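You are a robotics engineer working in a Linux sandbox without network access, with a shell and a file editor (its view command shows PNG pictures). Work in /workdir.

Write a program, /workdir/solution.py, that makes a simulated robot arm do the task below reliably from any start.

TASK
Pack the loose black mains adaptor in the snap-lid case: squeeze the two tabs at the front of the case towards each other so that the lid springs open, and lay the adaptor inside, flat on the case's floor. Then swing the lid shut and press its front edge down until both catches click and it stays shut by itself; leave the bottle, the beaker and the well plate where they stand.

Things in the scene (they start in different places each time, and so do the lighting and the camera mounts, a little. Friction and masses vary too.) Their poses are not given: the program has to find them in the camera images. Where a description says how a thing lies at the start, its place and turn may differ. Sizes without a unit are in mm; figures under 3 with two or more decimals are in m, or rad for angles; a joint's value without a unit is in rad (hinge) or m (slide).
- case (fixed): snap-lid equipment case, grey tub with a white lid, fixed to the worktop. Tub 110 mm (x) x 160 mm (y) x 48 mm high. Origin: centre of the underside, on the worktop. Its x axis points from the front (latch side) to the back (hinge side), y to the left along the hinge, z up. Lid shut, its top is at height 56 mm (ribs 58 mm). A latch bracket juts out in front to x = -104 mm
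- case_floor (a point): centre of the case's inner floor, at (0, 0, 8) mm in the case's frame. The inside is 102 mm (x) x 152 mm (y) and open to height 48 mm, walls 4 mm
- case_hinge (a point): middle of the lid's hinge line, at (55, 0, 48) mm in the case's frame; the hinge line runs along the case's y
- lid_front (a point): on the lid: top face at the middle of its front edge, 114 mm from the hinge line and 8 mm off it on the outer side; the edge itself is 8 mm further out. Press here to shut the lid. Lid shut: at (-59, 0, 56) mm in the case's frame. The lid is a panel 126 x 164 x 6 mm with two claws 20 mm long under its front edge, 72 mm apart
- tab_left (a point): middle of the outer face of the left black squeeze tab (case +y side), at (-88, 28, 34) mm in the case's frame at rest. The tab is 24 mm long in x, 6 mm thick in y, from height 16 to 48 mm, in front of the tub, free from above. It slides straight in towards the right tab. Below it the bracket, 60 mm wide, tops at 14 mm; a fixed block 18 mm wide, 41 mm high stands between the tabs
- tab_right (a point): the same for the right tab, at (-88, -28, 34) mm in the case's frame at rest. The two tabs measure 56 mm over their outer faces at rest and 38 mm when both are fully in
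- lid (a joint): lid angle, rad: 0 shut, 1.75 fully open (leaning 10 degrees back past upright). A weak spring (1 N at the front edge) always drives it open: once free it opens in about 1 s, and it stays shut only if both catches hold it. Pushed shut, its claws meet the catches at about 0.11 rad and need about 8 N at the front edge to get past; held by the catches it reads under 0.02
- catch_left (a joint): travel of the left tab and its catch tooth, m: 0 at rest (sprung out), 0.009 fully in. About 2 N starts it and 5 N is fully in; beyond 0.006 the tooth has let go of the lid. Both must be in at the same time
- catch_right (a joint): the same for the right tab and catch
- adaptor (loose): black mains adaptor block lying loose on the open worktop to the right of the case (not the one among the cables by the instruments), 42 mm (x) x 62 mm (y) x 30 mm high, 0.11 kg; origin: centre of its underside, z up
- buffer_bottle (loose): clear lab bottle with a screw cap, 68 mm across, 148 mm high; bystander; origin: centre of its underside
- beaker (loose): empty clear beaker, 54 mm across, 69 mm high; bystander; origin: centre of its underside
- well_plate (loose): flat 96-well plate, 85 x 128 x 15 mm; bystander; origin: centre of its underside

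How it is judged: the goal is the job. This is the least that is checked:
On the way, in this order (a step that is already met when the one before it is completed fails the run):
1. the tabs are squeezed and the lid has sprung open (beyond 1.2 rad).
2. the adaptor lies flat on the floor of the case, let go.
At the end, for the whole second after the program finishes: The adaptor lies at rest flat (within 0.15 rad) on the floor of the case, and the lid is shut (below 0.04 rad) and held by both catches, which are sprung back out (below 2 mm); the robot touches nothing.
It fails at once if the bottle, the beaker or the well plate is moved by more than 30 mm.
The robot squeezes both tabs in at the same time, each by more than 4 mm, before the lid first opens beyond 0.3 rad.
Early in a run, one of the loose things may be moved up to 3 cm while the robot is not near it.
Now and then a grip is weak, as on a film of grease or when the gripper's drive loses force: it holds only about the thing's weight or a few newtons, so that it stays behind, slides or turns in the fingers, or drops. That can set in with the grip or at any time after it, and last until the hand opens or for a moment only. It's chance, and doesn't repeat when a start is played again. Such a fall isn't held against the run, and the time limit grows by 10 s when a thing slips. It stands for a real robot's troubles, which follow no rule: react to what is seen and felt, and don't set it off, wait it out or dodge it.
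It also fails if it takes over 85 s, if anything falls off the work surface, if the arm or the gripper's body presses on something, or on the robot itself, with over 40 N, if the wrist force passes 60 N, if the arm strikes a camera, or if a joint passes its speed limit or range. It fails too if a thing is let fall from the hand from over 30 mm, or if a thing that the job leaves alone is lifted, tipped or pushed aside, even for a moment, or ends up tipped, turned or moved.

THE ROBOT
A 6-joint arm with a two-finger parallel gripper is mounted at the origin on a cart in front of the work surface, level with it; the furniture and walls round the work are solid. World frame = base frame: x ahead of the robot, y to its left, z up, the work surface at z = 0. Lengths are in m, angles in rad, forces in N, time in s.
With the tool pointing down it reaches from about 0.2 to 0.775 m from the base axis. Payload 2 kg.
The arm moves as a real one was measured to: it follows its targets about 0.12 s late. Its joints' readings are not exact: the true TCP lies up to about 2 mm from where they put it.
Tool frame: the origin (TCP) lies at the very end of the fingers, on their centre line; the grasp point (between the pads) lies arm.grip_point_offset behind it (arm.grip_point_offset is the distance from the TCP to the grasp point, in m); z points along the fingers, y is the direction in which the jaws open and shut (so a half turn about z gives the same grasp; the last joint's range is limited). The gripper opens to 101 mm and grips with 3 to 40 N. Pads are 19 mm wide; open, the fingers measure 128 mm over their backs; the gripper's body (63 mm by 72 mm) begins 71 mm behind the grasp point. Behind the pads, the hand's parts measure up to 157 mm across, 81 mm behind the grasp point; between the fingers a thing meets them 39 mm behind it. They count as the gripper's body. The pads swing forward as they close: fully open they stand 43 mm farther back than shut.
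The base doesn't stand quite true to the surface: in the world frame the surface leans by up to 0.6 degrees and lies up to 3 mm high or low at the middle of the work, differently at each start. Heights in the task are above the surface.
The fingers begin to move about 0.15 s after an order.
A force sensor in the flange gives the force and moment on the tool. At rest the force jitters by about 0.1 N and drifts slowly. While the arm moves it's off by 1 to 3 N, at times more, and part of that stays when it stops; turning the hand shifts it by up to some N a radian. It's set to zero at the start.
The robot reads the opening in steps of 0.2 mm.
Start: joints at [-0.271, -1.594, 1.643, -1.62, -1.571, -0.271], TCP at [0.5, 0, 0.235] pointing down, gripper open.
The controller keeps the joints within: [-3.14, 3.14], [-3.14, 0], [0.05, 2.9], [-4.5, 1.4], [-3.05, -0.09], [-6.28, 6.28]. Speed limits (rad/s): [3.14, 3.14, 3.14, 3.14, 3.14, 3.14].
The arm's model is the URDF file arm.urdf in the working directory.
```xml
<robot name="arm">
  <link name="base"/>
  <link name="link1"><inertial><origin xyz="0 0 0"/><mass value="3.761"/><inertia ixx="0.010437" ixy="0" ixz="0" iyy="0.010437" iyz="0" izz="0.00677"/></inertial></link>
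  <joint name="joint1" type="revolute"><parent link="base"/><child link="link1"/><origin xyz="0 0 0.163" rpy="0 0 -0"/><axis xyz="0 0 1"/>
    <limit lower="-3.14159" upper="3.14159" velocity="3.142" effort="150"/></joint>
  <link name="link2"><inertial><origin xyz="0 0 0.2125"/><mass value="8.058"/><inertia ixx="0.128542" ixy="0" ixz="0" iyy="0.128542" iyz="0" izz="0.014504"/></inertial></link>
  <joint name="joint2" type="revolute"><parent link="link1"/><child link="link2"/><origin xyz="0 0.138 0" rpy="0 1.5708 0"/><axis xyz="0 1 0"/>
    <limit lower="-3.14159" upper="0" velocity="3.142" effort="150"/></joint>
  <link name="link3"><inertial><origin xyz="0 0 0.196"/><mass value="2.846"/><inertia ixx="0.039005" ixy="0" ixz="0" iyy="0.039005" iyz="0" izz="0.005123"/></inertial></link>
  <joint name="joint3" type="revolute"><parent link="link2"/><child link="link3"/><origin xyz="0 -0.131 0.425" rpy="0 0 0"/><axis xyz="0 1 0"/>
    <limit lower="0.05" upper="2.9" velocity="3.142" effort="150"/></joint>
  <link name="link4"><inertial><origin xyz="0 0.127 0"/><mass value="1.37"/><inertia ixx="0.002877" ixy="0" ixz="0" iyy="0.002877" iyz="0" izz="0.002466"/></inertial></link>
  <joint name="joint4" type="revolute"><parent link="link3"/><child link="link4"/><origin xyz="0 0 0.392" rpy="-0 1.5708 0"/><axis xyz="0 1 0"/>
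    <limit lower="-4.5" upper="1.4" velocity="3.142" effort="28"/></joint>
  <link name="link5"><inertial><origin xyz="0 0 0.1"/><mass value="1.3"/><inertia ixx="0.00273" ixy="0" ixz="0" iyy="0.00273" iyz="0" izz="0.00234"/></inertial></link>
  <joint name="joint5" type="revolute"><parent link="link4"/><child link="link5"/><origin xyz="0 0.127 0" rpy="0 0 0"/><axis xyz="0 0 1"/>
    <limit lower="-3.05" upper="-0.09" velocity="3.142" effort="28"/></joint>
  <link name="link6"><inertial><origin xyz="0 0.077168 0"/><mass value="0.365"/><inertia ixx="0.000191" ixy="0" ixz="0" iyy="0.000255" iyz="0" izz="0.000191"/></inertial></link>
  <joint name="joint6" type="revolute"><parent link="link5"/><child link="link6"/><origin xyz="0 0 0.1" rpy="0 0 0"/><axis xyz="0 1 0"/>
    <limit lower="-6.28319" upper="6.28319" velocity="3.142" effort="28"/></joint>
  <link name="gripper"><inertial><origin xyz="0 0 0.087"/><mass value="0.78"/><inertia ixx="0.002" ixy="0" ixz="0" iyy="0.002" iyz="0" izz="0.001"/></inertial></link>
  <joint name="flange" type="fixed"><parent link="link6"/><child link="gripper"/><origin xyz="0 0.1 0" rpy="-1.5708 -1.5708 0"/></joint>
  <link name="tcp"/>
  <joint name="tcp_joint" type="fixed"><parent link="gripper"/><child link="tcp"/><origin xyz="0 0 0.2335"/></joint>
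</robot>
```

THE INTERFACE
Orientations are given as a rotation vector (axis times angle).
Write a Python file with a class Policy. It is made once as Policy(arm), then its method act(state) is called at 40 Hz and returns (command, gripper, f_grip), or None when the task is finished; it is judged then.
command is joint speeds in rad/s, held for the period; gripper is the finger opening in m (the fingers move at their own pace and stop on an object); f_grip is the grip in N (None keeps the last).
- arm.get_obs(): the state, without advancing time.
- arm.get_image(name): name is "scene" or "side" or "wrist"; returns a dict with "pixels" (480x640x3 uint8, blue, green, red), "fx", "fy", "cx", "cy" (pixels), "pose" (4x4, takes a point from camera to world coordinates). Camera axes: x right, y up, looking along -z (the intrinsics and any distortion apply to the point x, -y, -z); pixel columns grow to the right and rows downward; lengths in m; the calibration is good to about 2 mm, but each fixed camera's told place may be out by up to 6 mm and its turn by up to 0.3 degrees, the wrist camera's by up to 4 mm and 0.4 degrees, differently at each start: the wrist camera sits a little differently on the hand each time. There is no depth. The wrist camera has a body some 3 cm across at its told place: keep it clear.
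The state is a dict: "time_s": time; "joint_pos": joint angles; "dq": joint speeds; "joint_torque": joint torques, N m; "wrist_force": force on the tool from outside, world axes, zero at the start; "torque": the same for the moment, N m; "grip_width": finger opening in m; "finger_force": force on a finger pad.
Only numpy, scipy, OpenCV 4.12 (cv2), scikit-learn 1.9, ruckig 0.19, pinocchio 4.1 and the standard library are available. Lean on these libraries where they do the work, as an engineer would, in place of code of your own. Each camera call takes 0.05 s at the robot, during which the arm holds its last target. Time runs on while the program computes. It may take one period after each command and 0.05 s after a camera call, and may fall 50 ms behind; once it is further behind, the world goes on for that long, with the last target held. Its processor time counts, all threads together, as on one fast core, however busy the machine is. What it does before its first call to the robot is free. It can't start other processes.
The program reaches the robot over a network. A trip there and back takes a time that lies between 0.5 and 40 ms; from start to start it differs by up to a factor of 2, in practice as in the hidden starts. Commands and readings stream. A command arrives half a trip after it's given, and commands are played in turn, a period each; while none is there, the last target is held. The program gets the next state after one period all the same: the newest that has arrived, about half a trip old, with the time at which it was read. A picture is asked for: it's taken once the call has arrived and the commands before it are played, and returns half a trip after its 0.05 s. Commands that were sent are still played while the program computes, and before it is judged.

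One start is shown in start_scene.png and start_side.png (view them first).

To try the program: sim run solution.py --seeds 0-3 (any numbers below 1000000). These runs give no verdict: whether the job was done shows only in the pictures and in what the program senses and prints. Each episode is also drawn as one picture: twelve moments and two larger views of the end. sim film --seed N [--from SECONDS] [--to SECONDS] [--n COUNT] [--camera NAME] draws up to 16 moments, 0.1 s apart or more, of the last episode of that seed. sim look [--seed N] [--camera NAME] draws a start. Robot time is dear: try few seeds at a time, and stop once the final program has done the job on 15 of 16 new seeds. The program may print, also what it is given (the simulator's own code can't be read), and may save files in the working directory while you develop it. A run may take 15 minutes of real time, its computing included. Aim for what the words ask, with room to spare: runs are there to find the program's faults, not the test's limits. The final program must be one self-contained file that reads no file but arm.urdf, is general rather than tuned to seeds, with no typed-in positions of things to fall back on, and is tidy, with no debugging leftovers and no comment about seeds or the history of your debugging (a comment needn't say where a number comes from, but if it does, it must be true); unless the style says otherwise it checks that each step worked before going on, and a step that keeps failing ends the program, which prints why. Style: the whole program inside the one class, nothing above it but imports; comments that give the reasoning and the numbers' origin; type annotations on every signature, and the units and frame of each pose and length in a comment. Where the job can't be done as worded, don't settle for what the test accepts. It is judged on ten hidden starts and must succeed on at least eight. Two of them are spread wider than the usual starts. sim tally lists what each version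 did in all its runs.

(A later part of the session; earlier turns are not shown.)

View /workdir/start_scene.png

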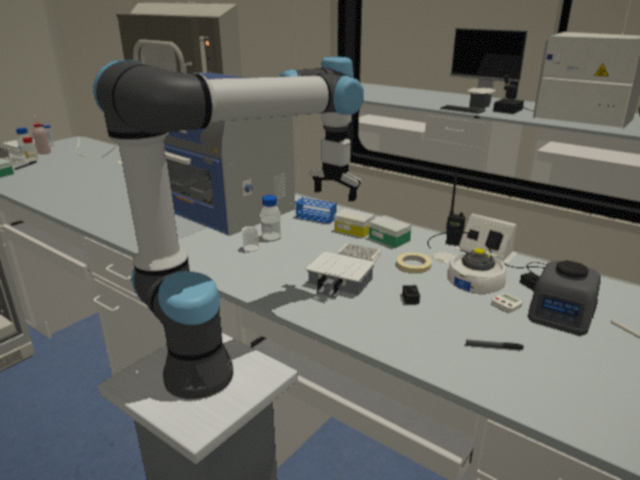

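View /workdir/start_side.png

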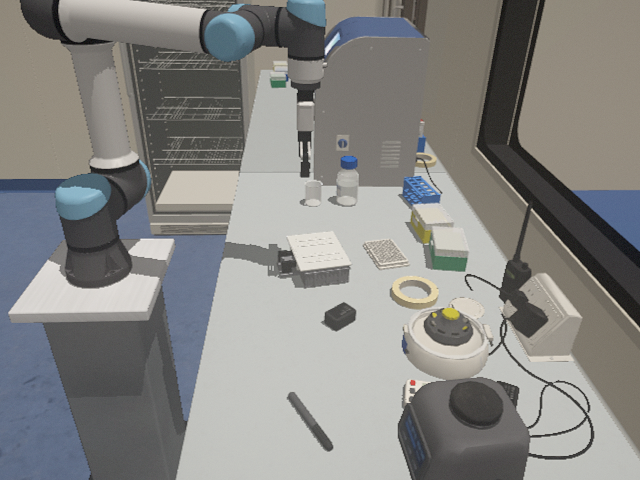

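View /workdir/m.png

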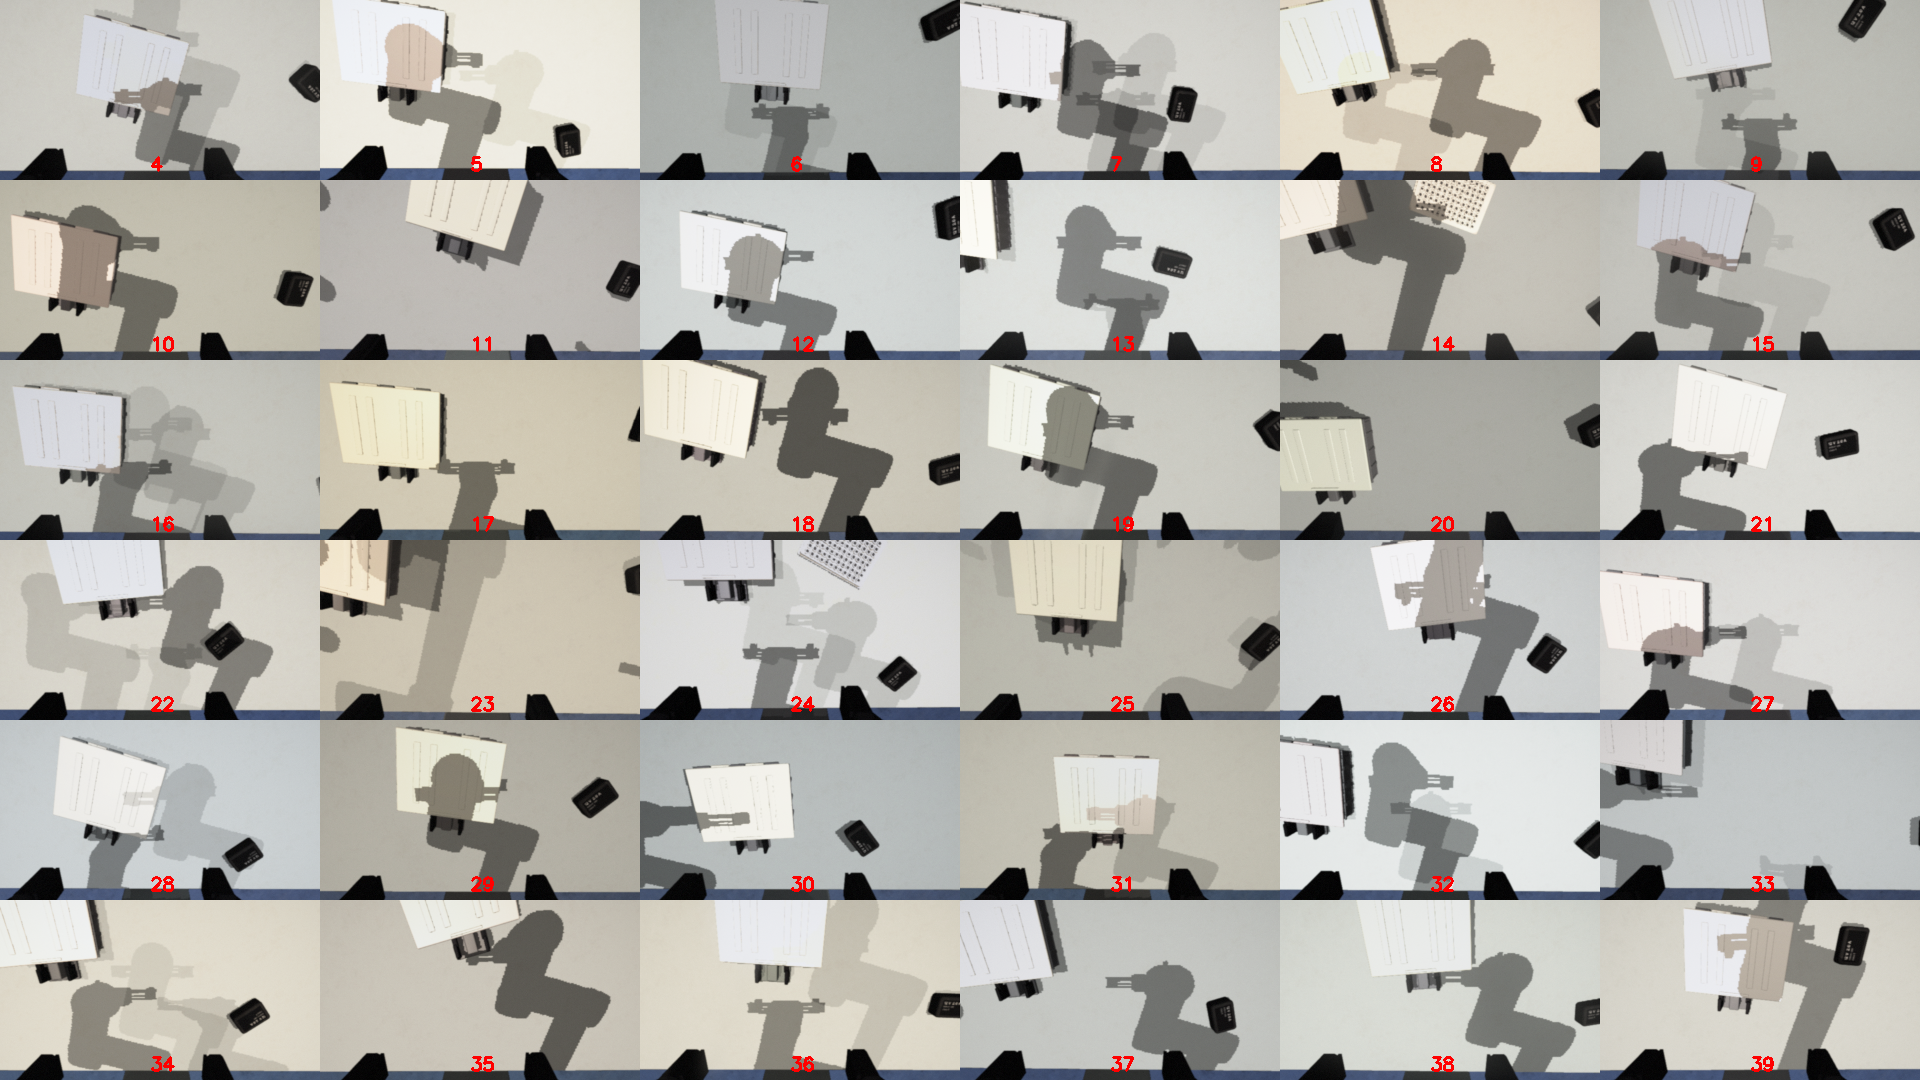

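```bash
cd /workdir; cat > dev/core.py <<'E'
from collections.abc import Callable, Generator
import cv2
import numpy as np
import pinocchio as pin
import ruckig
from scipy.optimize import least_squares
from scipy.spatial.transform import Rotation

class Policy:
    DT = 0.025
    LID_TOP=0.056
    def __init__(self, arm):
        cv2.setNumThreads(1)
        self.arm = arm
        self.model = pin.buildModelFromUrdf("arm.urdf")
        self.data = self.model.createData()
        self.tcp = self.model.getFrameId("tcp")
        self.q=None
        self.opening=0.101; self.grip=20.
        self.script=self.run()
    def act(self,state):
        self.state=state
        if self.q is None:
            self.q=np.array(state['joint_pos'])
            T=self.fk(self.q); self.pose=np.array([*T[:3,3],np.arctan2(T[1,0],T[0,0]),0.])
        try: next(self.script)
        except StopIteration: return None
        step=self.ik(self.pose)-self.q
        self.q=self.q+step
        return step/self.DT,self.opening,self.grip
    def fk(self,q):
        pin.framesForwardKinematics(self.model,self.data,q)
        return self.data.oMf[self.tcp].homogeneous.copy()
    @staticmethod
    def tool_rotation(yaw,pitch):
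        return Rotation.from_euler('ZYX',[yaw,-pitch,np.pi]).as_matrix()
    def ik(self,pose):
        goal=pin.SE3(self.tool_rotation(*pose[3:]),pose[:3].copy()); q=self.q.copy()
        for _ in range(4):
            e=pin.log6(pin.SE3(self.fk(q)).actInv(goal)).vector
            q+=np.linalg.solve(pin.computeFrameJacobian(self.model,self.data,q,self.tcp),e)
        return q
    def wait(self,t):
        for _ in range(round(t/self.DT)): yield
    def move(self,goal,speed=0.35):
        start=self.pose.copy(); d=np.array(goal,float)-start
        span=max(np.linalg.norm(d[:3]),0.18*np.linalg.norm(d[3:]),1e-6)
        inp=ruckig.InputParameter(1); inp.target_position=[span]; inp.max_velocity=[speed]; inp.max_acceleration=[1.0]; inp.max_jerk=[8.]
        tr=ruckig.Trajectory(1); ruckig.Ruckig(1).calculate(inp,tr)
        for t in np.arange(self.DT,tr.duration+self.DT,self.DT):
            self.pose=start+d*tr.at_time(min(t,tr.duration))[0][0]/span
            yield
    def look(self):
        yield from self.wait(0.4)
        return self.arm.get_image('wrist')
    @staticmethod
    def project(v,P):
        c=(P-v['pose'][:3,3])@v['pose'][:3,:3]
        return np.stack([v['cx']-v['fx']*c[...,0]/c[...,2],v['cy']+v['fy']*c[...,1]/c[...,2]],-1)
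    @staticmethod
    def place(f,P):
        return np.asarray(P)@Rotation.from_euler('z',f[3]).as_matrix().T+f[:3]
    def search_case(self,v):
        cell=0.0025;n=320
        img=cv2.GaussianBlur(v['pixels'].astype(np.float32),(0,0),1.0)
        img[305:]=np.nan
        best=(-1,None)
        sq=np.float32([[0,0],[n,0],[n,n],[0,n]])
        for yaw in np.arange(-0.9,0.91,0.04):
            f=np.array([0.55,0.05,0.056,yaw])
            P=self.place(f,np.c_[(sq-n/2)*cell,np.zeros(4)])
            H=cv2.getPerspectiveTransform(sq,self.project(v,P).astype(np.float32))
            top=cv2.warpPerspective(img,H,(n,n),flags=cv2.INTER_LINEAR|cv2.WARP_INVERSE_MAP,borderValue=(np.nan,)*3)
            sh=lambda a,x,y: np.roll(a,(-round(y/cell),-round(x/cell)),(0,1))
            sc=0
            for ax,(hx,hy),box in ((0,(0.0625,0),(1,61)),(1,(0,0.0825),(47,1))):
                g=sh(top,cell*(ax==0),cell*(ax==1))-sh(top,-cell*(ax==0),-cell*(ax==1))
                g=cv2.split(g)
                for s in(1,-1):
                    e=np.nan_to_num(np.clip(np.maximum.reduce([-s*c for c in g])/8-0.25,0,1))
                    sc=sc+sh(cv2.blur(e,box),s*hx,s*hy)
            grey=np.nan_to_num(top[...,1],nan=128)
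            dark=np.clip(1-sh(cv2.blur(grey,(7,21)),-0.082,0)/(cv2.blur(grey,(45,61))+1),0,0.5)*2
            sc=(sc+dark)/5
            r,c=np.unravel_index(sc.argmax(),sc.shape)
            if sc[r,c]>best[0]:
                p=self.place(f,[(c-n/2)*cell+0.004,(r-n/2)*cell,-0.056]); best=(sc[r,c],np.r_[p,yaw])
        return best
E
cat > dev/t1.py <<'E'
import sys;sys.path.insert(0,'dev')
from core import *
import pickle,glob,time
np.set_printoptions(precision=3,suppress=True)
sh,log=pickle.load(open(glob.glob('data/p*')[0],'rb'))
p=Policy(None); out=[]
for i in range(37,73):
    v=dict(sh[2][1]); v['pixels']=cv2.imread(f'pics/look_{i}.png')
    t=time.time();s,f=p.search_case(v); print(i-33,round(float(s),2),f,round(time.time()-t,2))
    im=v['pixels'].copy()
    cv2.polylines(im,[p.project(v,p.place(f,[[-.067,-.082,.056],[.059,-.082,.056],[.059,.082,.056],[-.067,.082,.056]])).astype(int)],True,(0,0,255),2)
    out.append(cv2.resize(im[:360],None,fx=.5,fy=.5,interpolation=cv2.INTER_AREA))
cv2.imwrite('m.png',np.vstack([np.hstack(out[6*i:6*i+6]) for i in range(6)]))
E
python3 dev/t1.py
```

View /workdir/m.png

```text
Traceback (most recent call last):
  File "/workdir/dev/t1.py", line 6, in <module>
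    p=Policy(None); out=[]
  File "/workdir/dev/core.py", line 20, in __init__
    self.script=self.run()
                ^^^^^^^^
AttributeError: 'Policy' object has no attribute 'run'
```

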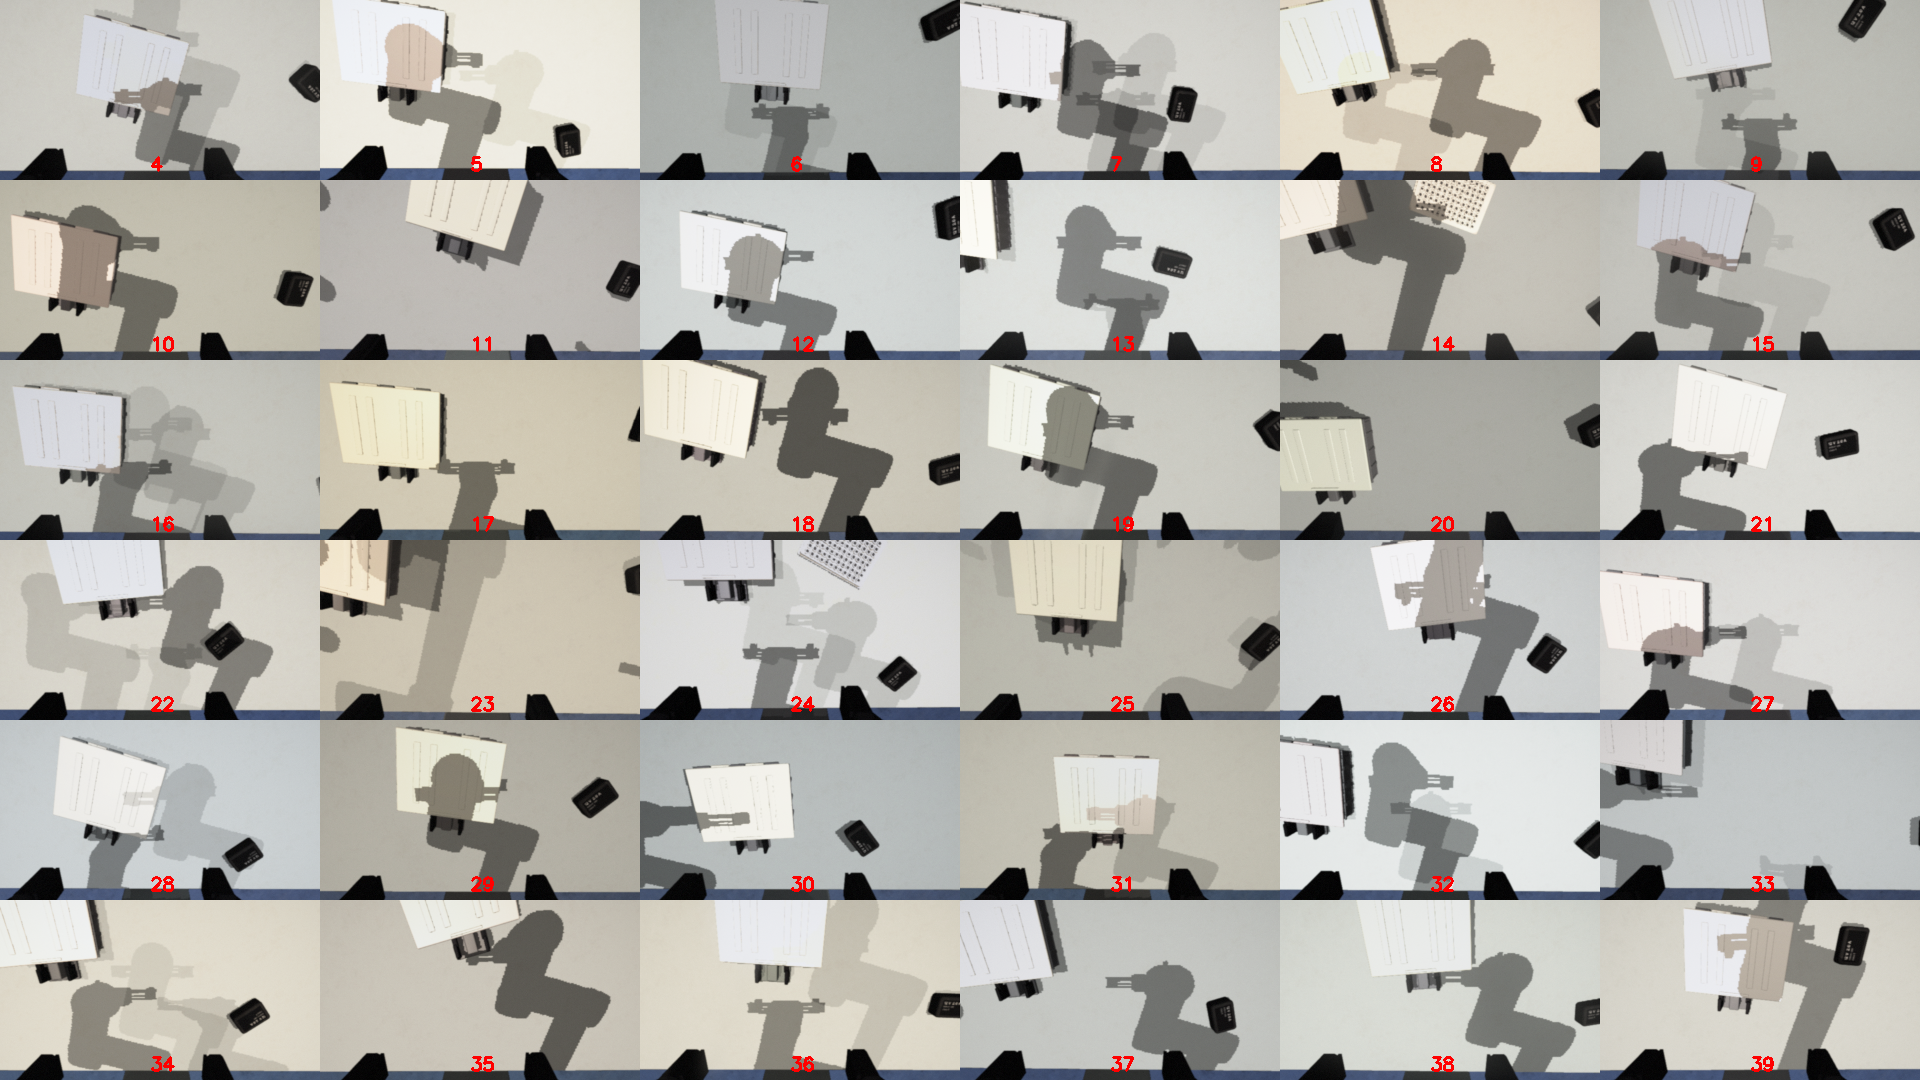

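```bash
cd /workdir; echo "    def run(self): yield" >> dev/core.py; python3 dev/t1.py
```

View /workdir/m.png

```text
4 0.91 [ 0.534  0.031  0.    -0.26 ] 0.58
5 0.92 [ 0.564  0.124  0.    -0.14 ] 0.57
6 0.87 [ 0.568  0.029  0.    -0.06 ] 0.57
7 0.8 [ 0.554  0.156  0.    -0.14 ] 0.56
8 0.75 [0.564 0.156 0.    0.14 ] 0.57
9 0.7 [0.591 0.056 0.    0.14 ] 0.56
10 0.94 [ 0.508  0.141 -0.    -0.22 ] 0.57
11 0.66 [ 0.614  0.002  0.    -0.26 ] 0.56
12 0.97 [ 0.514  0.097  0.    -0.18 ] 0.57
13 0.37 [ 0.537 -0.081  0.    -0.26 ] 0.57
14 0.47 [0.623 0.185 0.    0.18 ] 0.64
15 0.72 [ 0.577  0.087  0.    -0.26 ] 0.65
16 0.99 [ 0.529  0.127  0.    -0.1  ] 0.65
17 0.99 [ 0.534  0.131  0.    -0.06 ] 0.66
18 0.9 [ 0.565  0.139  0.    -0.26 ] 0.65
19 0.96 [ 0.546  0.108  0.    -0.26 ] 0.65
20 0.77 [ 0.487  0.186  0.    -0.02 ] 0.61
21 0.97 [ 0.545  0.036  0.    -0.26 ] 0.61
22 0.67 [0.611 0.064 0.    0.06 ] 0.63
23 0.48 [ 0.62   0.196  0.    -0.3  ] 0.61
24 0.53 [0.643 0.107 0.    0.02 ] 0.6
25 0.77 [ 0.581  0.067  0.    -0.1  ] 0.6
26 0.78 [ 0.569 -0.003  0.     0.14 ] 0.6
27 0.85 [ 0.519  0.156  0.    -0.1  ] 0.6
28 1.0 [ 0.528  0.069  0.    -0.26 ] 0.61
29 0.97 [ 0.552  0.035  0.    -0.14 ] 0.61
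30 0.9 [0.506 0.079 0.    0.02 ] 0.61
31 1.0 [ 0.521  0.006  0.    -0.02 ] 0.61
32 0.6 [ 0.541  0.219  0.    -0.1  ] 0.62
33 0.49 [ 0.628  0.176  0.    -0.18 ] 0.65
34 0.53 [0.605 0.171 0.    0.1  ] 0.66
35 0.53 [0.645 0.021 0.    0.26 ] 0.67
36 0.67 [ 0.603  0.027  0.    -0.06 ] 0.67
37 0.58 [0.574 0.181 0.    0.1  ] 0.69
38 0.73 [0.59  0.019 0.    0.1  ] 0.67
39 0.83 [ 0.551  0.02   0.    -0.1  ] 0.67
```

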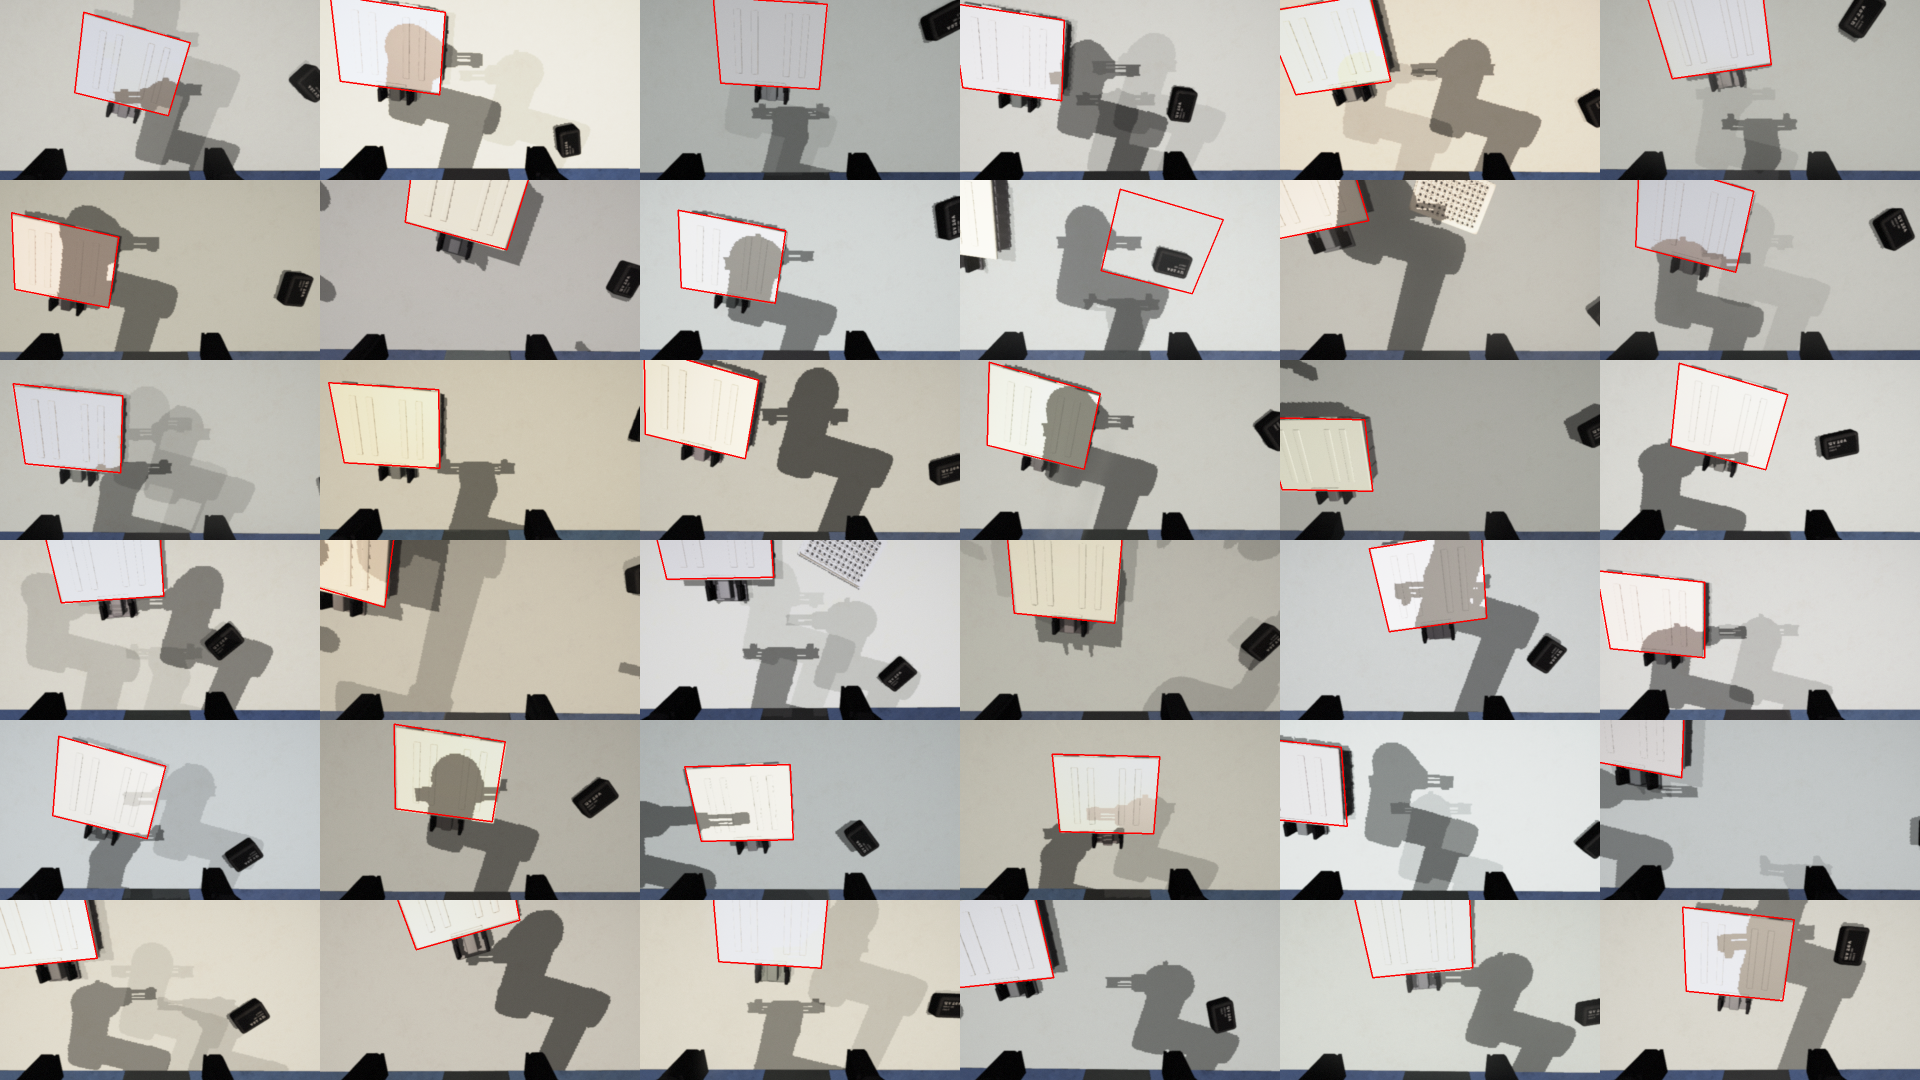

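```bash
cd /workdir; cat > dev/v1.py <<'E'
exec(open('dev/core.py').read())
import pickle,time,itertools
Core=Policy
class Policy(Core):
    def __init__(s,arm):
        super().__init__(arm); s.log=[]; s.shots=[]; s.tag=''; s.mount=np.zeros(6)
        np.set_printoptions(precision=4,suppress=True,linewidth=200)
    def act(s,st):
        r=super().act(st); s.log.append((dict(st),s.pose.copy(),s.tag))
        if r is None: pickle.dump((s.shots,s.log,s.case),open(f'data/a{int(time.time()*1000)}.pkl','wb'))
        return r
    def look(s):
        v=yield from super().look(); s.shots.append((s.tag,v)); return v
    @staticmethod
    def box(lo,hi): return np.array(list(itertools.product(*zip(lo,hi))))
    @staticmethod
    def remount(v,m):
        M=np.eye(4);M[:3,:3]=Rotation.from_rotvec(m[3:]).as_matrix();M[:3,3]=m[:3]
        return {**v,'pose':v['pose']@M}
    def trace(s,v,corners,sign,reach):
        uv=s.project(v,corners); hull=cv2.convexHull(uv.astype(np.float32),returnPoints=False).ravel()
        img=cv2.GaussianBlur(v['pixels'].astype(np.float32),(0,0),0.8)
        W=[];N=[];eye=np.eye(len(corners))
        for a,b in zip(hull,np.roll(hull,-1)):
            d=uv[b]-uv[a];L=np.linalg.norm(d)
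            n=np.array([d[1],-d[0]])/L; n*=np.sign(n@(uv[a]-uv.mean(0)))
            for t in np.linspace(0.12,0.88,int(L/6)): W.append((1-t)*eye[a]+t*eye[b]);N.append(n)
        W=np.array(W);N=np.array(N);p=s.project(v,W@corners)
        off=np.arange(-reach-1,reach+1.1,0.5)
        m=(p[:,None]+off[None,:,None]*N[:,None]).astype(np.float32)
        prof=cv2.remap(img,m[...,0],m[...,1],cv2.INTER_LINEAR,borderMode=cv2.BORDER_REPLICATE)
        g=(sign*(prof[:,:-4]-prof[:,4:])).max(2); k=g.argmax(1)
        ok=(g.max(1)>4)&(k>0)&(k<g.shape[1]-1)
        return W[ok],N[ok],(p+off[2:-2][k][:,None]*N)[ok],ok.mean()
    def fit_case(s,views,f):
        lid=s.box([-.067,-.082,.050],[.059,.082,.056]); x=np.r_[f,np.zeros(6)]
        for reach in (14,6,3):
            obs=[s.trace(s.remount(v,x[4:]),s.place(x[:4],lid),1,reach) for v in views]
            def res(x):
                C=s.place(x[:4],lid)
                r=[((s.project(s.remount(v,x[4:]),W@C)-t)*N).sum(1) for v,(W,N,t,_) in zip(views,obs)]
                return np.concatenate(r+[x[4:7]/0.003,x[7:]/0.005,[x[2]/0.003]])
            o=least_squares(res,x,loss='soft_l1',f_scale=0.7,x_scale=0.003);x=o.x
        print('case',x,[o[3] for o in obs],np.median(abs(o.fun)))
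        return x
    def at(s,x,y,z,yaw=np.pi,pitch=0.):
        return np.r_[s.place(s.case,[x,y,z]),s.case[3]+yaw,pitch]
    def force(s): return np.array(s.state['wrist_force'])
    def run(s):
        s.tag='survey'
        yield from s.move([0.5,0.02,0.42,0,0.25]); v=yield from s.look()
        sc,s.case=s.search_case(v); print(sc,s.case)
        s.tag='case'
        yield from s.move(s.at(-0.04,0.02,0.16,0)); v1=yield from s.look()
        yield from s.move(s.at(0.032,-0.02,0.16)); v2=yield from s.look()
        s.fit_case([v1],s.case);s.fit_case([v2],s.case)
        x=s.fit_case([v1,v2],s.case); s.case=x[:4]
        s.tag='tabs'; s.opening=0.072
        yield from s.move(s.at(-0.1,0,0.09,pitch=-0.2)); yield from s.look()
        yield from s.move(s.at(-0.087,0,0.019,pitch=-0.2),0.08); yield from s.look()
        s.tag='squeeze'; f0=s.force(); s.opening=0.038; s.grip=14
        ax=np.array([-np.sin(s.case[3]),np.cos(s.case[3]),0])
        for i in range(70):
            if s.state['grip_width']>0.0395: s.pose[:3]+=ax*np.clip((s.force()-f0)@ax*0.0005,-0.004,0.004)*s.DT
            yield
        yield from s.look()
        s.tag='release'; s.opening=0.072; yield from s.wait(0.6)
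        yield from s.move(s.at(-0.11,0,0.12,pitch=-0.2)); s.opening=0.101
        s.tag='open'
        yield from s.move(s.at(-0.01,-0.02,0.22)); yield from s.look()
        s.shots.append(('side',s.arm.get_image('side')))
        s.opening=0.
        yield from s.wait(0.8)
        yield from s.move(s.at(0.107,0,0.21))
        s.tag='sweep'
        yield from s.move(s.at(0.107,0,0.148),0.15)
        for th in np.linspace(1.9,0.2,90):
            r=np.interp(th,[0.2,1.3],[0.117,0.104])
            g=s.at(0.055-r*np.cos(th)+0.008*np.sin(th)+0.0095,0,0.048+r*np.sin(th)+0.008*np.cos(th))
            s.pose=s.pose+np.clip(g-s.pose,-0.004,0.004); yield
        yield from s.wait(0.4); f0=s.force(); s.tag='press'
        while s.force()[2]-f0[2]<16 and s.pose[2]>s.case[2]+0.048:
            s.pose[2]-=0.008*s.DT; yield
        yield from s.wait(0.4)
        s.tag='up'
        yield from s.move(s.pose+[0,0,0.05,0,0]); s.opening=0.101
        yield from s.move(s.at(0.032,-0.02,0.16)); v2=yield from s.look(); s.fit_case([v1,v2],s.case)
E
sim run dev/v1.py --seeds 4; cat > dev/show.py <<'E'
import cv2,numpy as np,pickle,glob,sys
np.set_printoptions(precision=4,suppress=True,linewidth=200)
f=sorted(glob.glob('data/a*'))[int(sys.argv[1])]
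sh,log,case=pickle.load(open(f,'rb'))
im=[cv2.putText(v['pixels'].copy(),t,(10,470),0,.8,(0,0,255),2) for t,v in sh]
while len(im)%3: im.append(im[0]*0)
cv2.imwrite('m.png',np.vstack([np.hstack(im[3*i:3*i+3]) for i in range(len(im)//3)]))
c,s=np.cos(case[3]),np.sin(case[3]);R=np.array([[c,-s,0],[s,c,0],[0,0,1]])
for i,(st,p,t) in enumerate(log):
    if t in sys.argv[3:] and i%int(sys.argv[2])==0: print(t,round(st['time_s'],2),((p[:3]-case[:3])@R*1000).round(1),round(st['grip_width']*1000,1),(st['wrist_force']@R).round(1),round(st['finger_force'],1))
E
python3 dev/show.py -1 3 squeeze release sweep press
```

View /workdir/m.png

```text
seed 4: ran (25.18 s, 0.17 s of it while the program computed)
  peaks (forces smoothed over 0.04 s; joint_speed as a share of its limit): {'wrist_N': 22.16, 'joint_speed': 0.63}
  printed:
    0.97814417 [ 0.5336  0.0311  0.     -0.26  ]
    case [ 0.5329  0.0317 -0.0025 -0.2481 -0.     -0.0006  0.0021  0.0006  0.0015  0.0006] [np.float64(0.8783783783783784)] 0.4803419078180068
    case [ 0.5324  0.0317 -0.0028 -0.2513 -0.     -0.0007  0.0023  0.003  -0.0048 -0.0012] [np.float64(0.9251700680272109)] 0.4604892348236329
    case [ 0.5328  0.0306 -0.0027 -0.2504 -0.0001 -0.001   0.0019  0.0024 -0.0021 -0.0008] [np.float64(0.8775510204081632), np.float64(0.9256756756756757)] 0.43959098061503216
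    case [ 0.5328  0.0306 -0.0028 -0.2494 -0.0001 -0.0008  0.0021  0.0017 -0.0019 -0.0007] [np.float64(0.8843537414965986), np.float64(0.9333333333333333)] 0.46851452860019693
seed 4 drawn, picture: /workdir/pics/film_2_4.png
1 run
squeeze 8.9 [-87.  -0.  19.] 72.0 [5.6 5.3 0.7] 0.0
squeeze 8.97 [-87.  -0.  19.] 72.0 [5.6 5.1 0.7] 0.0
squeeze 9.05 [-87.  -0.  19.] 67.0 [5.3 5.6 0.6] 0.0
squeeze 9.12 [-87.  -0.  19.] 57.4 [5.9 5.3 0.6] 0.0
squeeze 9.2 [-87.  -0.  19.] 48.2 [3.2 5.6 7. ] 3.1
squeeze 9.28 [-87.  -0.  19.] 39.2 [ 2.   5.1 10.1] 4.6
squeeze 9.35 [-87.  -0.  19.] 38.4 [ 1.3  5.1 10.2] 4.7
squeeze 9.43 [-87.  -0.  19.] 38.4 [ 1.9  5.4 10. ] 4.7
squeeze 9.5 [-87.  -0.  19.] 38.4 [1.8 5.1 9.8] 4.7
squeeze 9.57 [-87.  -0.  19.] 38.4 [ 1.8  5.  10. ] 4.7
squeeze 9.65 [-87.  -0.  19.] 38.4 [1.7 5.1 9.9] 4.7
squeeze 9.72 [-87.  -0.  19.] 38.4 [1.7 5.2 9.5] 4.7
squeeze 9.8 [-87.  -0.  19.] 38.4 [1.6 5.2 9.8] 4.7
squeeze 9.88 [-87.  -0.  19.] 38.4 [1.5 5.4 9.8] 4.7
squeeze 9.95 [-87.  -0.  19.] 38.4 [1.9 4.8 9.5] 4.7
squeeze 10.03 [-87.  -0.  19.] 38.4 [ 1.7  5.2 10.1] 4.7
squeeze 10.1 [-87.  -0.  19.] 38.4 [2.  5.3 9.8] 4.7
squeeze 10.18 [-87.  -0.  19.] 38.4 [1.9 5.  9.9] 4.7
squeeze 10.25 [-87.  -0.  19.] 38.4 [1.7 5.1 9.8] 4.7
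squeeze 10.32 [-87.  -0.  19.] 38.4 [2.  5.  9.6] 4.7
squeeze 10.4 [-87.  -0.  19.] 38.4 [1.8 5.6 9.9] 4.7
squeeze 10.47 [-87.  -0.  19.] 38.4 [1.6 5.1 9.8] 4.7
squeeze 10.55 [-87.  -0.  19.] 38.4 [1.9 5.1 9.9] 4.7
squeeze 10.62 [-87.  -0.  19.] 38.4 [1.9 5.1 9.8] 4.7
squeeze 10.7 [-87.  -0.  19.] 38.4 [1.8 5.3 9.9] 4.7
squeeze 10.78 [-87.  -0.  19.] 38.4 [ 1.8  4.9 10.1] 4.7
squeeze 10.85 [-87.  -0.  19.] 38.4 [1.6 5.5 9.6] 4.7
squeeze 10.93 [-87.  -0.  19.] 38.4 [1.8 5.1 9.6] 4.7
release 11.0 [-87.  -0.  19.] 38.4 [2.1 5.  9.5] 4.7
release 11.12 [-87.  -0.  19.] 38.4 [1.9 4.9 9.7] 4.7
release 11.2 [-87.  -0.  19.] 38.4 [1.8 5.2 9.4] 4.7
release 11.28 [-87.  -0.  19.] 46.6 [ 8.5  5.3 -4.7] 3.2
release 11.35 [-87.  -0.  19.] 56.2 [ 5.4  4.9 -1.3] 0.7
release 11.43 [-87.  -0.  19.] 65.6 [5.2 5.4 1.2] 0.0
release 11.5 [-87.  -0.  19.] 71.8 [5.5 5.5 0.9] 0.0
release 11.57 [-87.  -0.  19.] 72.0 [5.1 5.3 0.6] 0.0
release 11.65 [-87.  -0.  19.] 72.0 [5.4 5.1 0.7] 0.0
release 11.72 [-87.3  -0.   20.3] 72.0 [5.5 5.6 0.7] 0.0
release 11.8 [-88.5  -0.   25.8] 72.0 [5.7 5.6 0.5] 0.0
release 11.88 [-91.   -0.   36.8] 72.0 [5.  4.4 0.2] 0.0
release 11.95 [-94.7  -0.   53. ] 72.0 [5.6 5.  0.6] 0.0
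release 12.03 [-99.1  -0.   72. ] 72.0 [ 5.9  4.5 -0.2] 0.0
release 12.1 [-103.3   -0.    90.6] 72.0 [5.7 4.7 0.5] 0.0
release 12.18 [-106.7   -0.   105.6] 72.0 [4.8 5.7 1.3] 0.0
release 12.25 [-108.9   -0.   115.1] 72.0 [5.8 7.1 0.3] 0.0
release 12.32 [-109.8   -0.   119.3] 72.0 [5.  6.4 2.8] 0.0
release 12.4 [-110.   -0.  120.] 72.0 [6.  4.7 1.4] 0.0
sweep 15.51 [107.  -0. 210.] -0.0 [ 6.5  5.2 -0.6] 0.0
sweep 15.58 [107.   -0.  208.7] -0.0 [6.  5.3 0.1] 0.0
sweep 15.66 [107.  -0. 203.] -0.0 [5.9 4.9 0.4] 0.0
sweep 15.73 [107.   -0.  193.1] -0.0 [6.2 4.8 0.8] 0.0
sweep 15.81 [107.   -0.  181.9] -0.0 [5.2 5.3 1. ] 0.0
sweep 15.88 [107.   -0.  170.6] -0.0 [6.8 4.4 1.2] 0.0
sweep 15.96 [107.   -0.  159.7] -0.0 [ 6.4  5.4 -0.8] 0.0
sweep 16.03 [107.   -0.  151.5] -0.0 [ 5.4  4.3 -0.3] 0.0
sweep 16.11 [107.   -0.  148.3] -0.0 [ 6.1  5.2 -1. ] 0.0
sweep 16.18 [107.  -0. 148.] -0.0 [ 5.   5.5 -0.8] 0.0
sweep 16.26 [102.   -0.  145.3] -0.0 [6.6 5.  0.7] 0.0
sweep 16.33 [ 96.4   0.  147.3] -0.0 [ 7.   5.2 -0.9] 0.0
sweep 16.41 [ 90.6   0.  149. ] -0.0 [ 6.   5.6 -0.3] 0.0
sweep 16.48 [ 84.8   0.  150.3] -0.0 [6.6 5.4 0.3] 0.4
sweep 16.56 [ 78.9  -0.  151.3] -0.0 [ 6.8  4.1 -0.7] 0.2
sweep 16.63 [ 73.   0. 152.] -0.0 [ 8.1  4.8 -0.4] 0.2
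sweep 16.71 [ 67.    0.  152.3] -0.0 [ 7.6  4.9 -0.7] 0.3
sweep 16.78 [ 61.    0.  152.2] -0.0 [ 7.1  4.8 -0.2] 0.3
sweep 16.86 [ 55.1  -0.  151.9] -0.0 [ 7.2  5.9 -0.5] 0.3
sweep 16.93 [ 49.1  -0.  151.2] -0.0 [7.7 5.7 0.4] 0.4
sweep 17.01 [ 43.2   0.  150.2] -0.0 [ 7.8  5.4 -0.3] 0.4
sweep 17.08 [ 37.2   0.  149.5] -0.0 [ 7.5  5.6 -0.5] 0.4
sweep 17.16 [ 31.1  -0.  148.4] -0.0 [ 6.8  5.5 -0. ] 0.4
sweep 17.23 [ 25.1   0.  146.9] -0.0 [ 7.8  5.1 -0. ] 0.4
sweep 17.31 [ 19.2  -0.  145.1] -0.0 [6.7 5.6 0.3] 0.4
sweep 17.38 [ 13.4   0.  142.9] -0.0 [7.5 5.2 0.6] 0.4
sweep 17.46 [  7.6  -0.  140.4] -0.0 [ 8.   4.1 -0.6] 0.4
sweep 17.53 [  2.    0.  137.5] -0.0 [6.6 6.4 0.5] 0.4
sweep 17.61 [ -3.5  -0.  134.3] -0.0 [8.  5.3 0.5] 0.4
sweep 17.68 [ -8.8  -0.  130.7] -0.0 [8.2 5.6 0.2] 0.4
sweep 17.76 [-13.9   0.  126.8] -0.0 [8.7 5.6 0.5] 0.4
sweep 17.83 [-18.9  -0.  122.6] -0.0 [7.1 4.5 1. ] 0.4
sweep 17.91 [-23.6   0.  118.1] -0.0 [ 6.9  6.5 -0.1] 0.4
sweep 17.98 [-28.    0.  113.3] -0.0 [7.8 5.3 0.2] 0.4
sweep 18.06 [-32.2  -0.  108.2] -0.0 [7.7 5.1 1.4] 0.4
sweep 18.13 [-36.1   0.  102.8] -0.0 [7.6 5.5 1. ] 0.4
sweep 18.21 [-39.7  -0.   97.2] -0.0 [7.3 4.5 0.2] 0.4
sweep 18.28 [-43.   -0.   91.4] -0.0 [ 7.2  5.4 -0.8] 0.4
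sweep 18.36 [-46.    0.   85.3] -0.0 [ 7.8  4.5 -0.5] 0.4
sweep 18.43 [-48.6  -0.   79.1] -0.0 [6.5 5.4 1.3] 0.5
sweep 18.51 [-48.6  -0.   79.1] -0.0 [7.7 5.1 0.5] 0.4
sweep 18.58 [-48.6  -0.   79.1] -0.0 [6.5 5.1 0.2] 0.4
sweep 18.66 [-48.6  -0.   79.1] -0.0 [6.6 5.4 0.4] 0.4
sweep 18.73 [-48.6  -0.   79.1] -0.0 [6.9 5.3 0.7] 0.4
sweep 18.81 [-48.6  -0.   79.1] -0.0 [7.1 5.1 0.9] 0.4
press 18.88 [-48.6  -0.   78.7] -0.0 [6.6 5.3 1.1] 0.4
press 18.96 [-48.6  -0.   78.1] 0.0 [6.6 5.  0.7] 0.4
press 19.03 [-48.6  -0.   77.5] 0.0 [6.2 5.2 1.5] 0.4
press 19.11 [-48.6  -0.   76.9] 0.0 [5.7 5.1 0.6] 0.4
press 19.18 [-48.6  -0.   76.3] 0.0 [5.  5.6 1.1] 0.5
press 19.26 [-48.6  -0.   75.7] 0.0 [5.1 5.2 1. ] 0.5
press 19.33 [-48.6  -0.   75.1] 0.0 [5.6 4.8 1.4] 0.5
press 19.41 [-48.6  -0.   74.5] 0.0 [5.3 5.2 1.4] 0.5
press 19.48 [-48.6  -0.   73.9] 0.0 [3.3 5.  5.6] 2.4
press 19.56 [-48.6  -0.   73.3] 0.0 [ 0.8  4.8 10.6] 4.7
press 19.63 [-48.6  -0.   72.7] 0.0 [-0.2  4.6 11. ] 4.7
press 19.71 [-48.6  -0.   72.1] 0.0 [-1.   4.9 11.1] 4.9
press 19.78 [-48.6  -0.   71.5] 0.0 [-1.9  5.  10.9] 4.9
press 19.86 [-48.6  -0.   70.9] 0.0 [-2.5  4.7 11.5] 5.1
press 19.93 [-48.6  -0.   70.3] 0.0 [-3.2  4.9 12.2] 5.4
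press 20.01 [-48.6  -0.   69.7] 0.0 [-3.5  4.6 12.7] 5.8
press 20.08 [-48.6  -0.   69.1] 0.0 [-4.5  4.4 13.2] 6.1
press 20.16 [-48.6  -0.   68.5] 0.0 [-2.8  4.7 10.4] 4.5
press 20.23 [-48.6  -0.   67.9] 0.0 [-0.9  5.2  8.3] 3.6
press 20.31 [-48.6  -0.   67.3] 0.0 [2.7 5.  4.4] 1.9
press 20.38 [-48.6  -0.   66.7] 0.0 [1.8 5.5 4.6] 2.1
press 20.46 [-48.6  -0.   66.1] 0.0 [2.  5.5 4.9] 2.1
press 20.53 [-48.6  -0.   65.5] 0.0 [2.4 5.1 4.2] 1.8
press 20.61 [-48.6  -0.   64.9] 0.0 [3.4 5.3 3.1] 1.2
press 20.68 [-48.6  -0.   64.3] -0.0 [4.6 5.1 1.5] 0.5
press 20.76 [-48.6  -0.   63.7] -0.0 [5.9 5.3 0.1] 0.0
press 20.83 [-48.6  -0.   63.1] -0.0 [6.  5.2 0.5] 0.0
press 20.91 [-48.6  -0.   62.5] -0.0 [5.9 5.  0.6] 0.0
press 20.98 [-48.6  -0.   61.9] 0.0 [5.1 5.3 1.5] 0.5
press 21.06 [-48.6  -0.   61.3] 0.0 [4.  5.3 3. ] 1.4
press 21.13 [-48.6  -0.   60.7] 0.0 [2.4 5.3 5.3] 2.3
press 21.21 [-48.6  -0.   60.1] 0.0 [1.9 4.7 6.8] 3.2
press 21.28 [-48.6  -0.   59.5] 0.0 [0.7 5.1 8.5] 4.1
press 21.36 [-48.6  -0.   58.9] 0.0 [-0.6  5.  10.2] 5.0
press 21.43 [-48.6  -0.   58.3] 0.0 [-1.1  4.5 12.3] 5.9
press 21.51 [-48.6  -0.   57.7] 0.0 [-2.4  5.1 13.9] 6.8
press 21.58 [-48.6  -0.   57.1] 0.0 [-3.9  4.7 15.9] 7.7
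press 21.66 [-48.6  -0.   56.7] 0.0 [-4.   4.9 17.5] 8.7
press 21.73 [-48.6  -0.   56.7] 0.0 [-4.6  4.4 18.7] 9.4
press 21.81 [-48.6  -0.   56.7] 0.0 [-5.   4.3 19.8] 9.7
press 21.88 [-48.6  -0.   56.7] 0.0 [-5.3  4.1 20. ] 9.8
press 21.96 [-48.6  -0.   56.7] 0.0 [-5.2  4.5 20. ] 9.8
press 22.03 [-48.6  -0.   56.7] 0.0 [-5.1  4.7 19.6] 9.8
```

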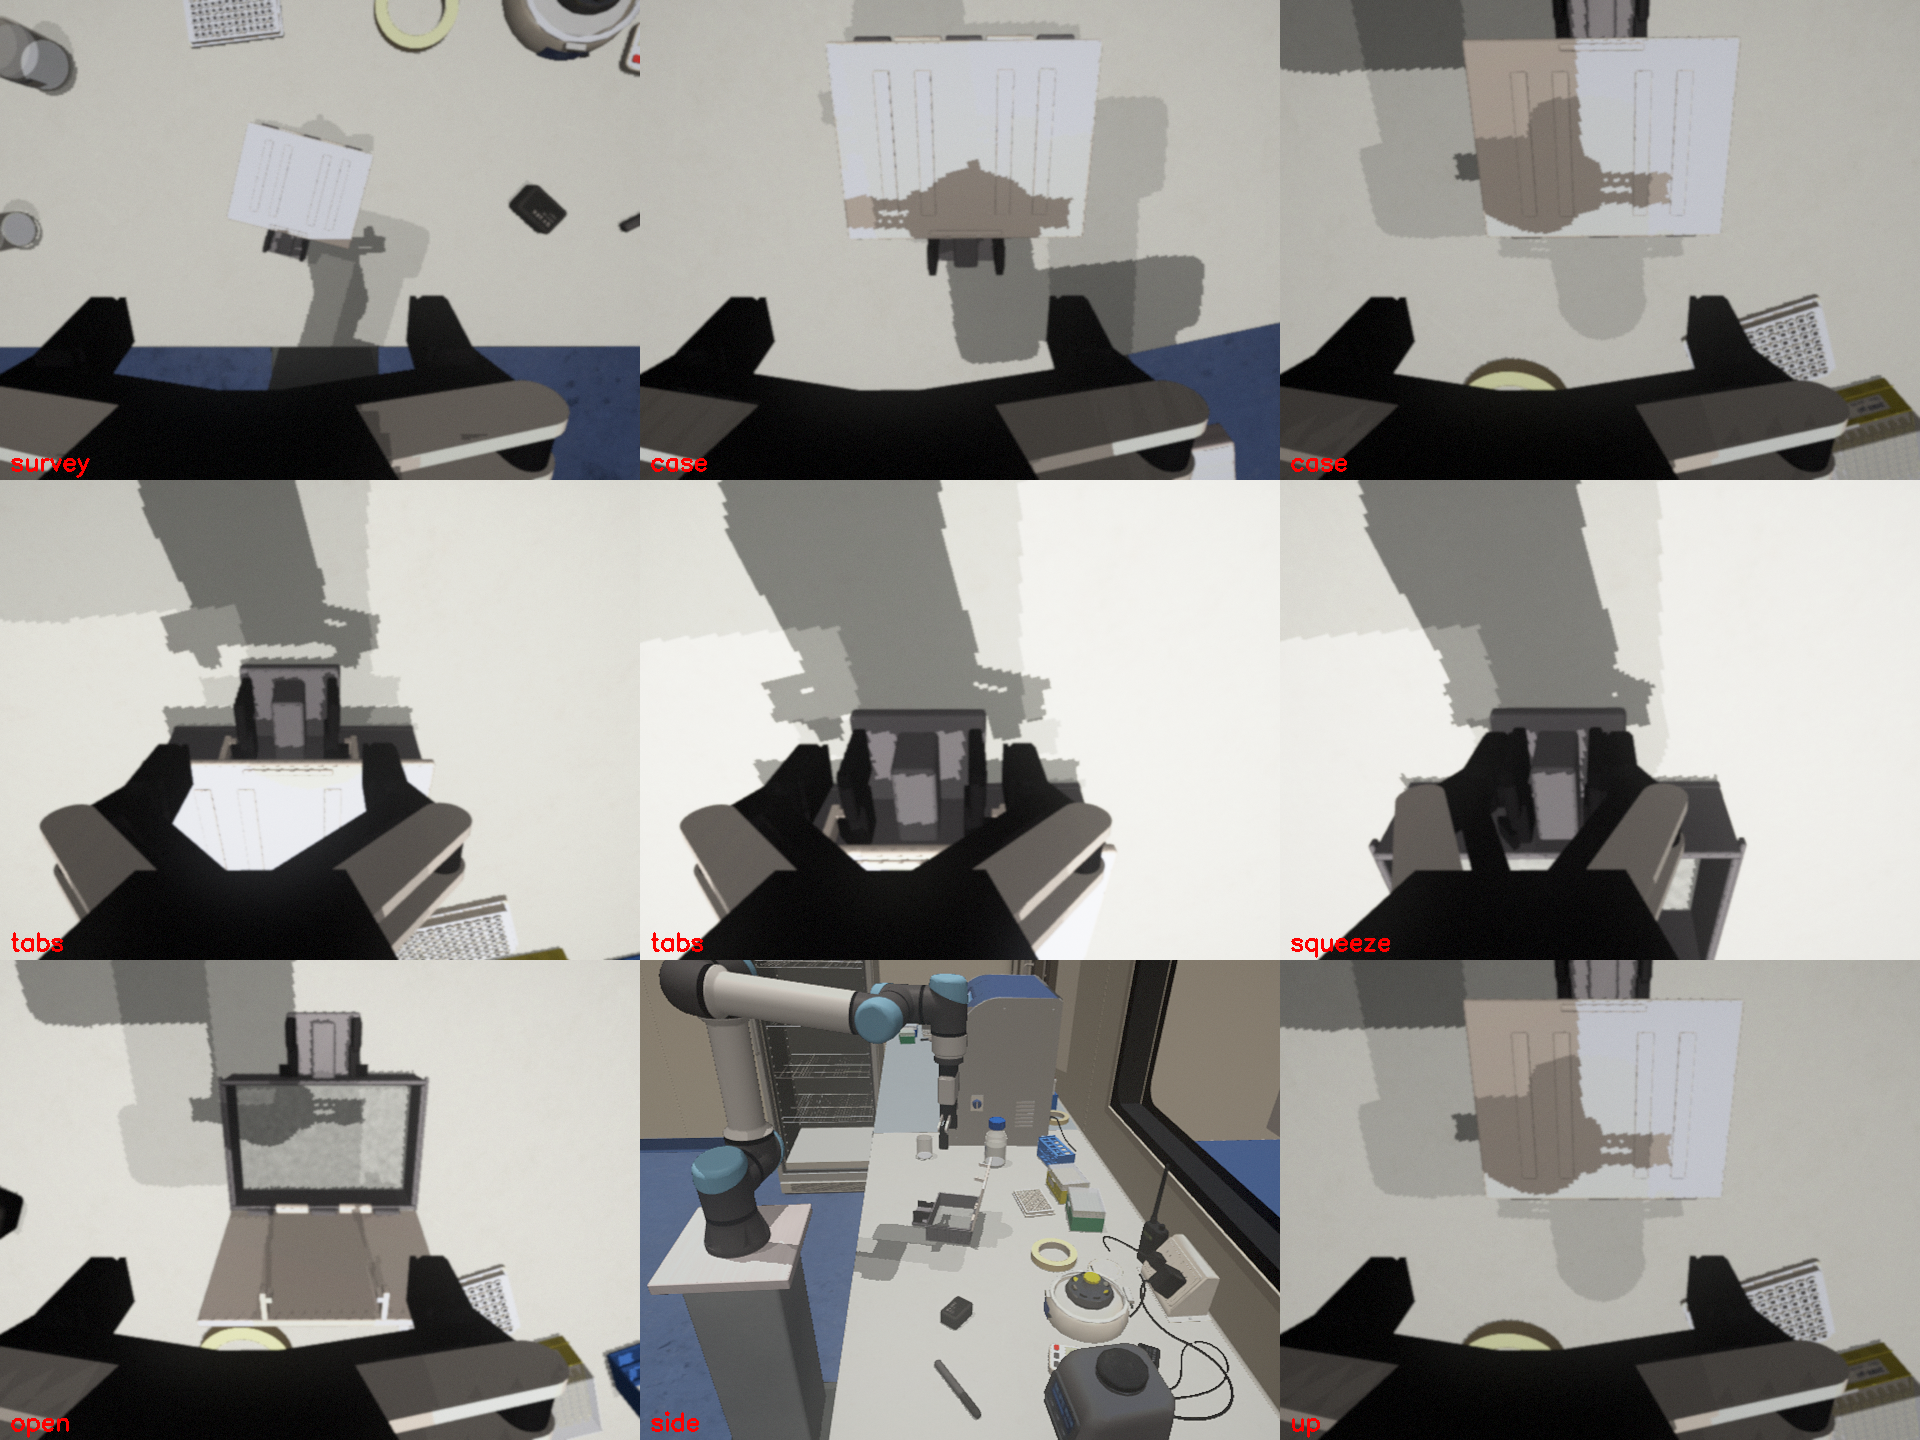

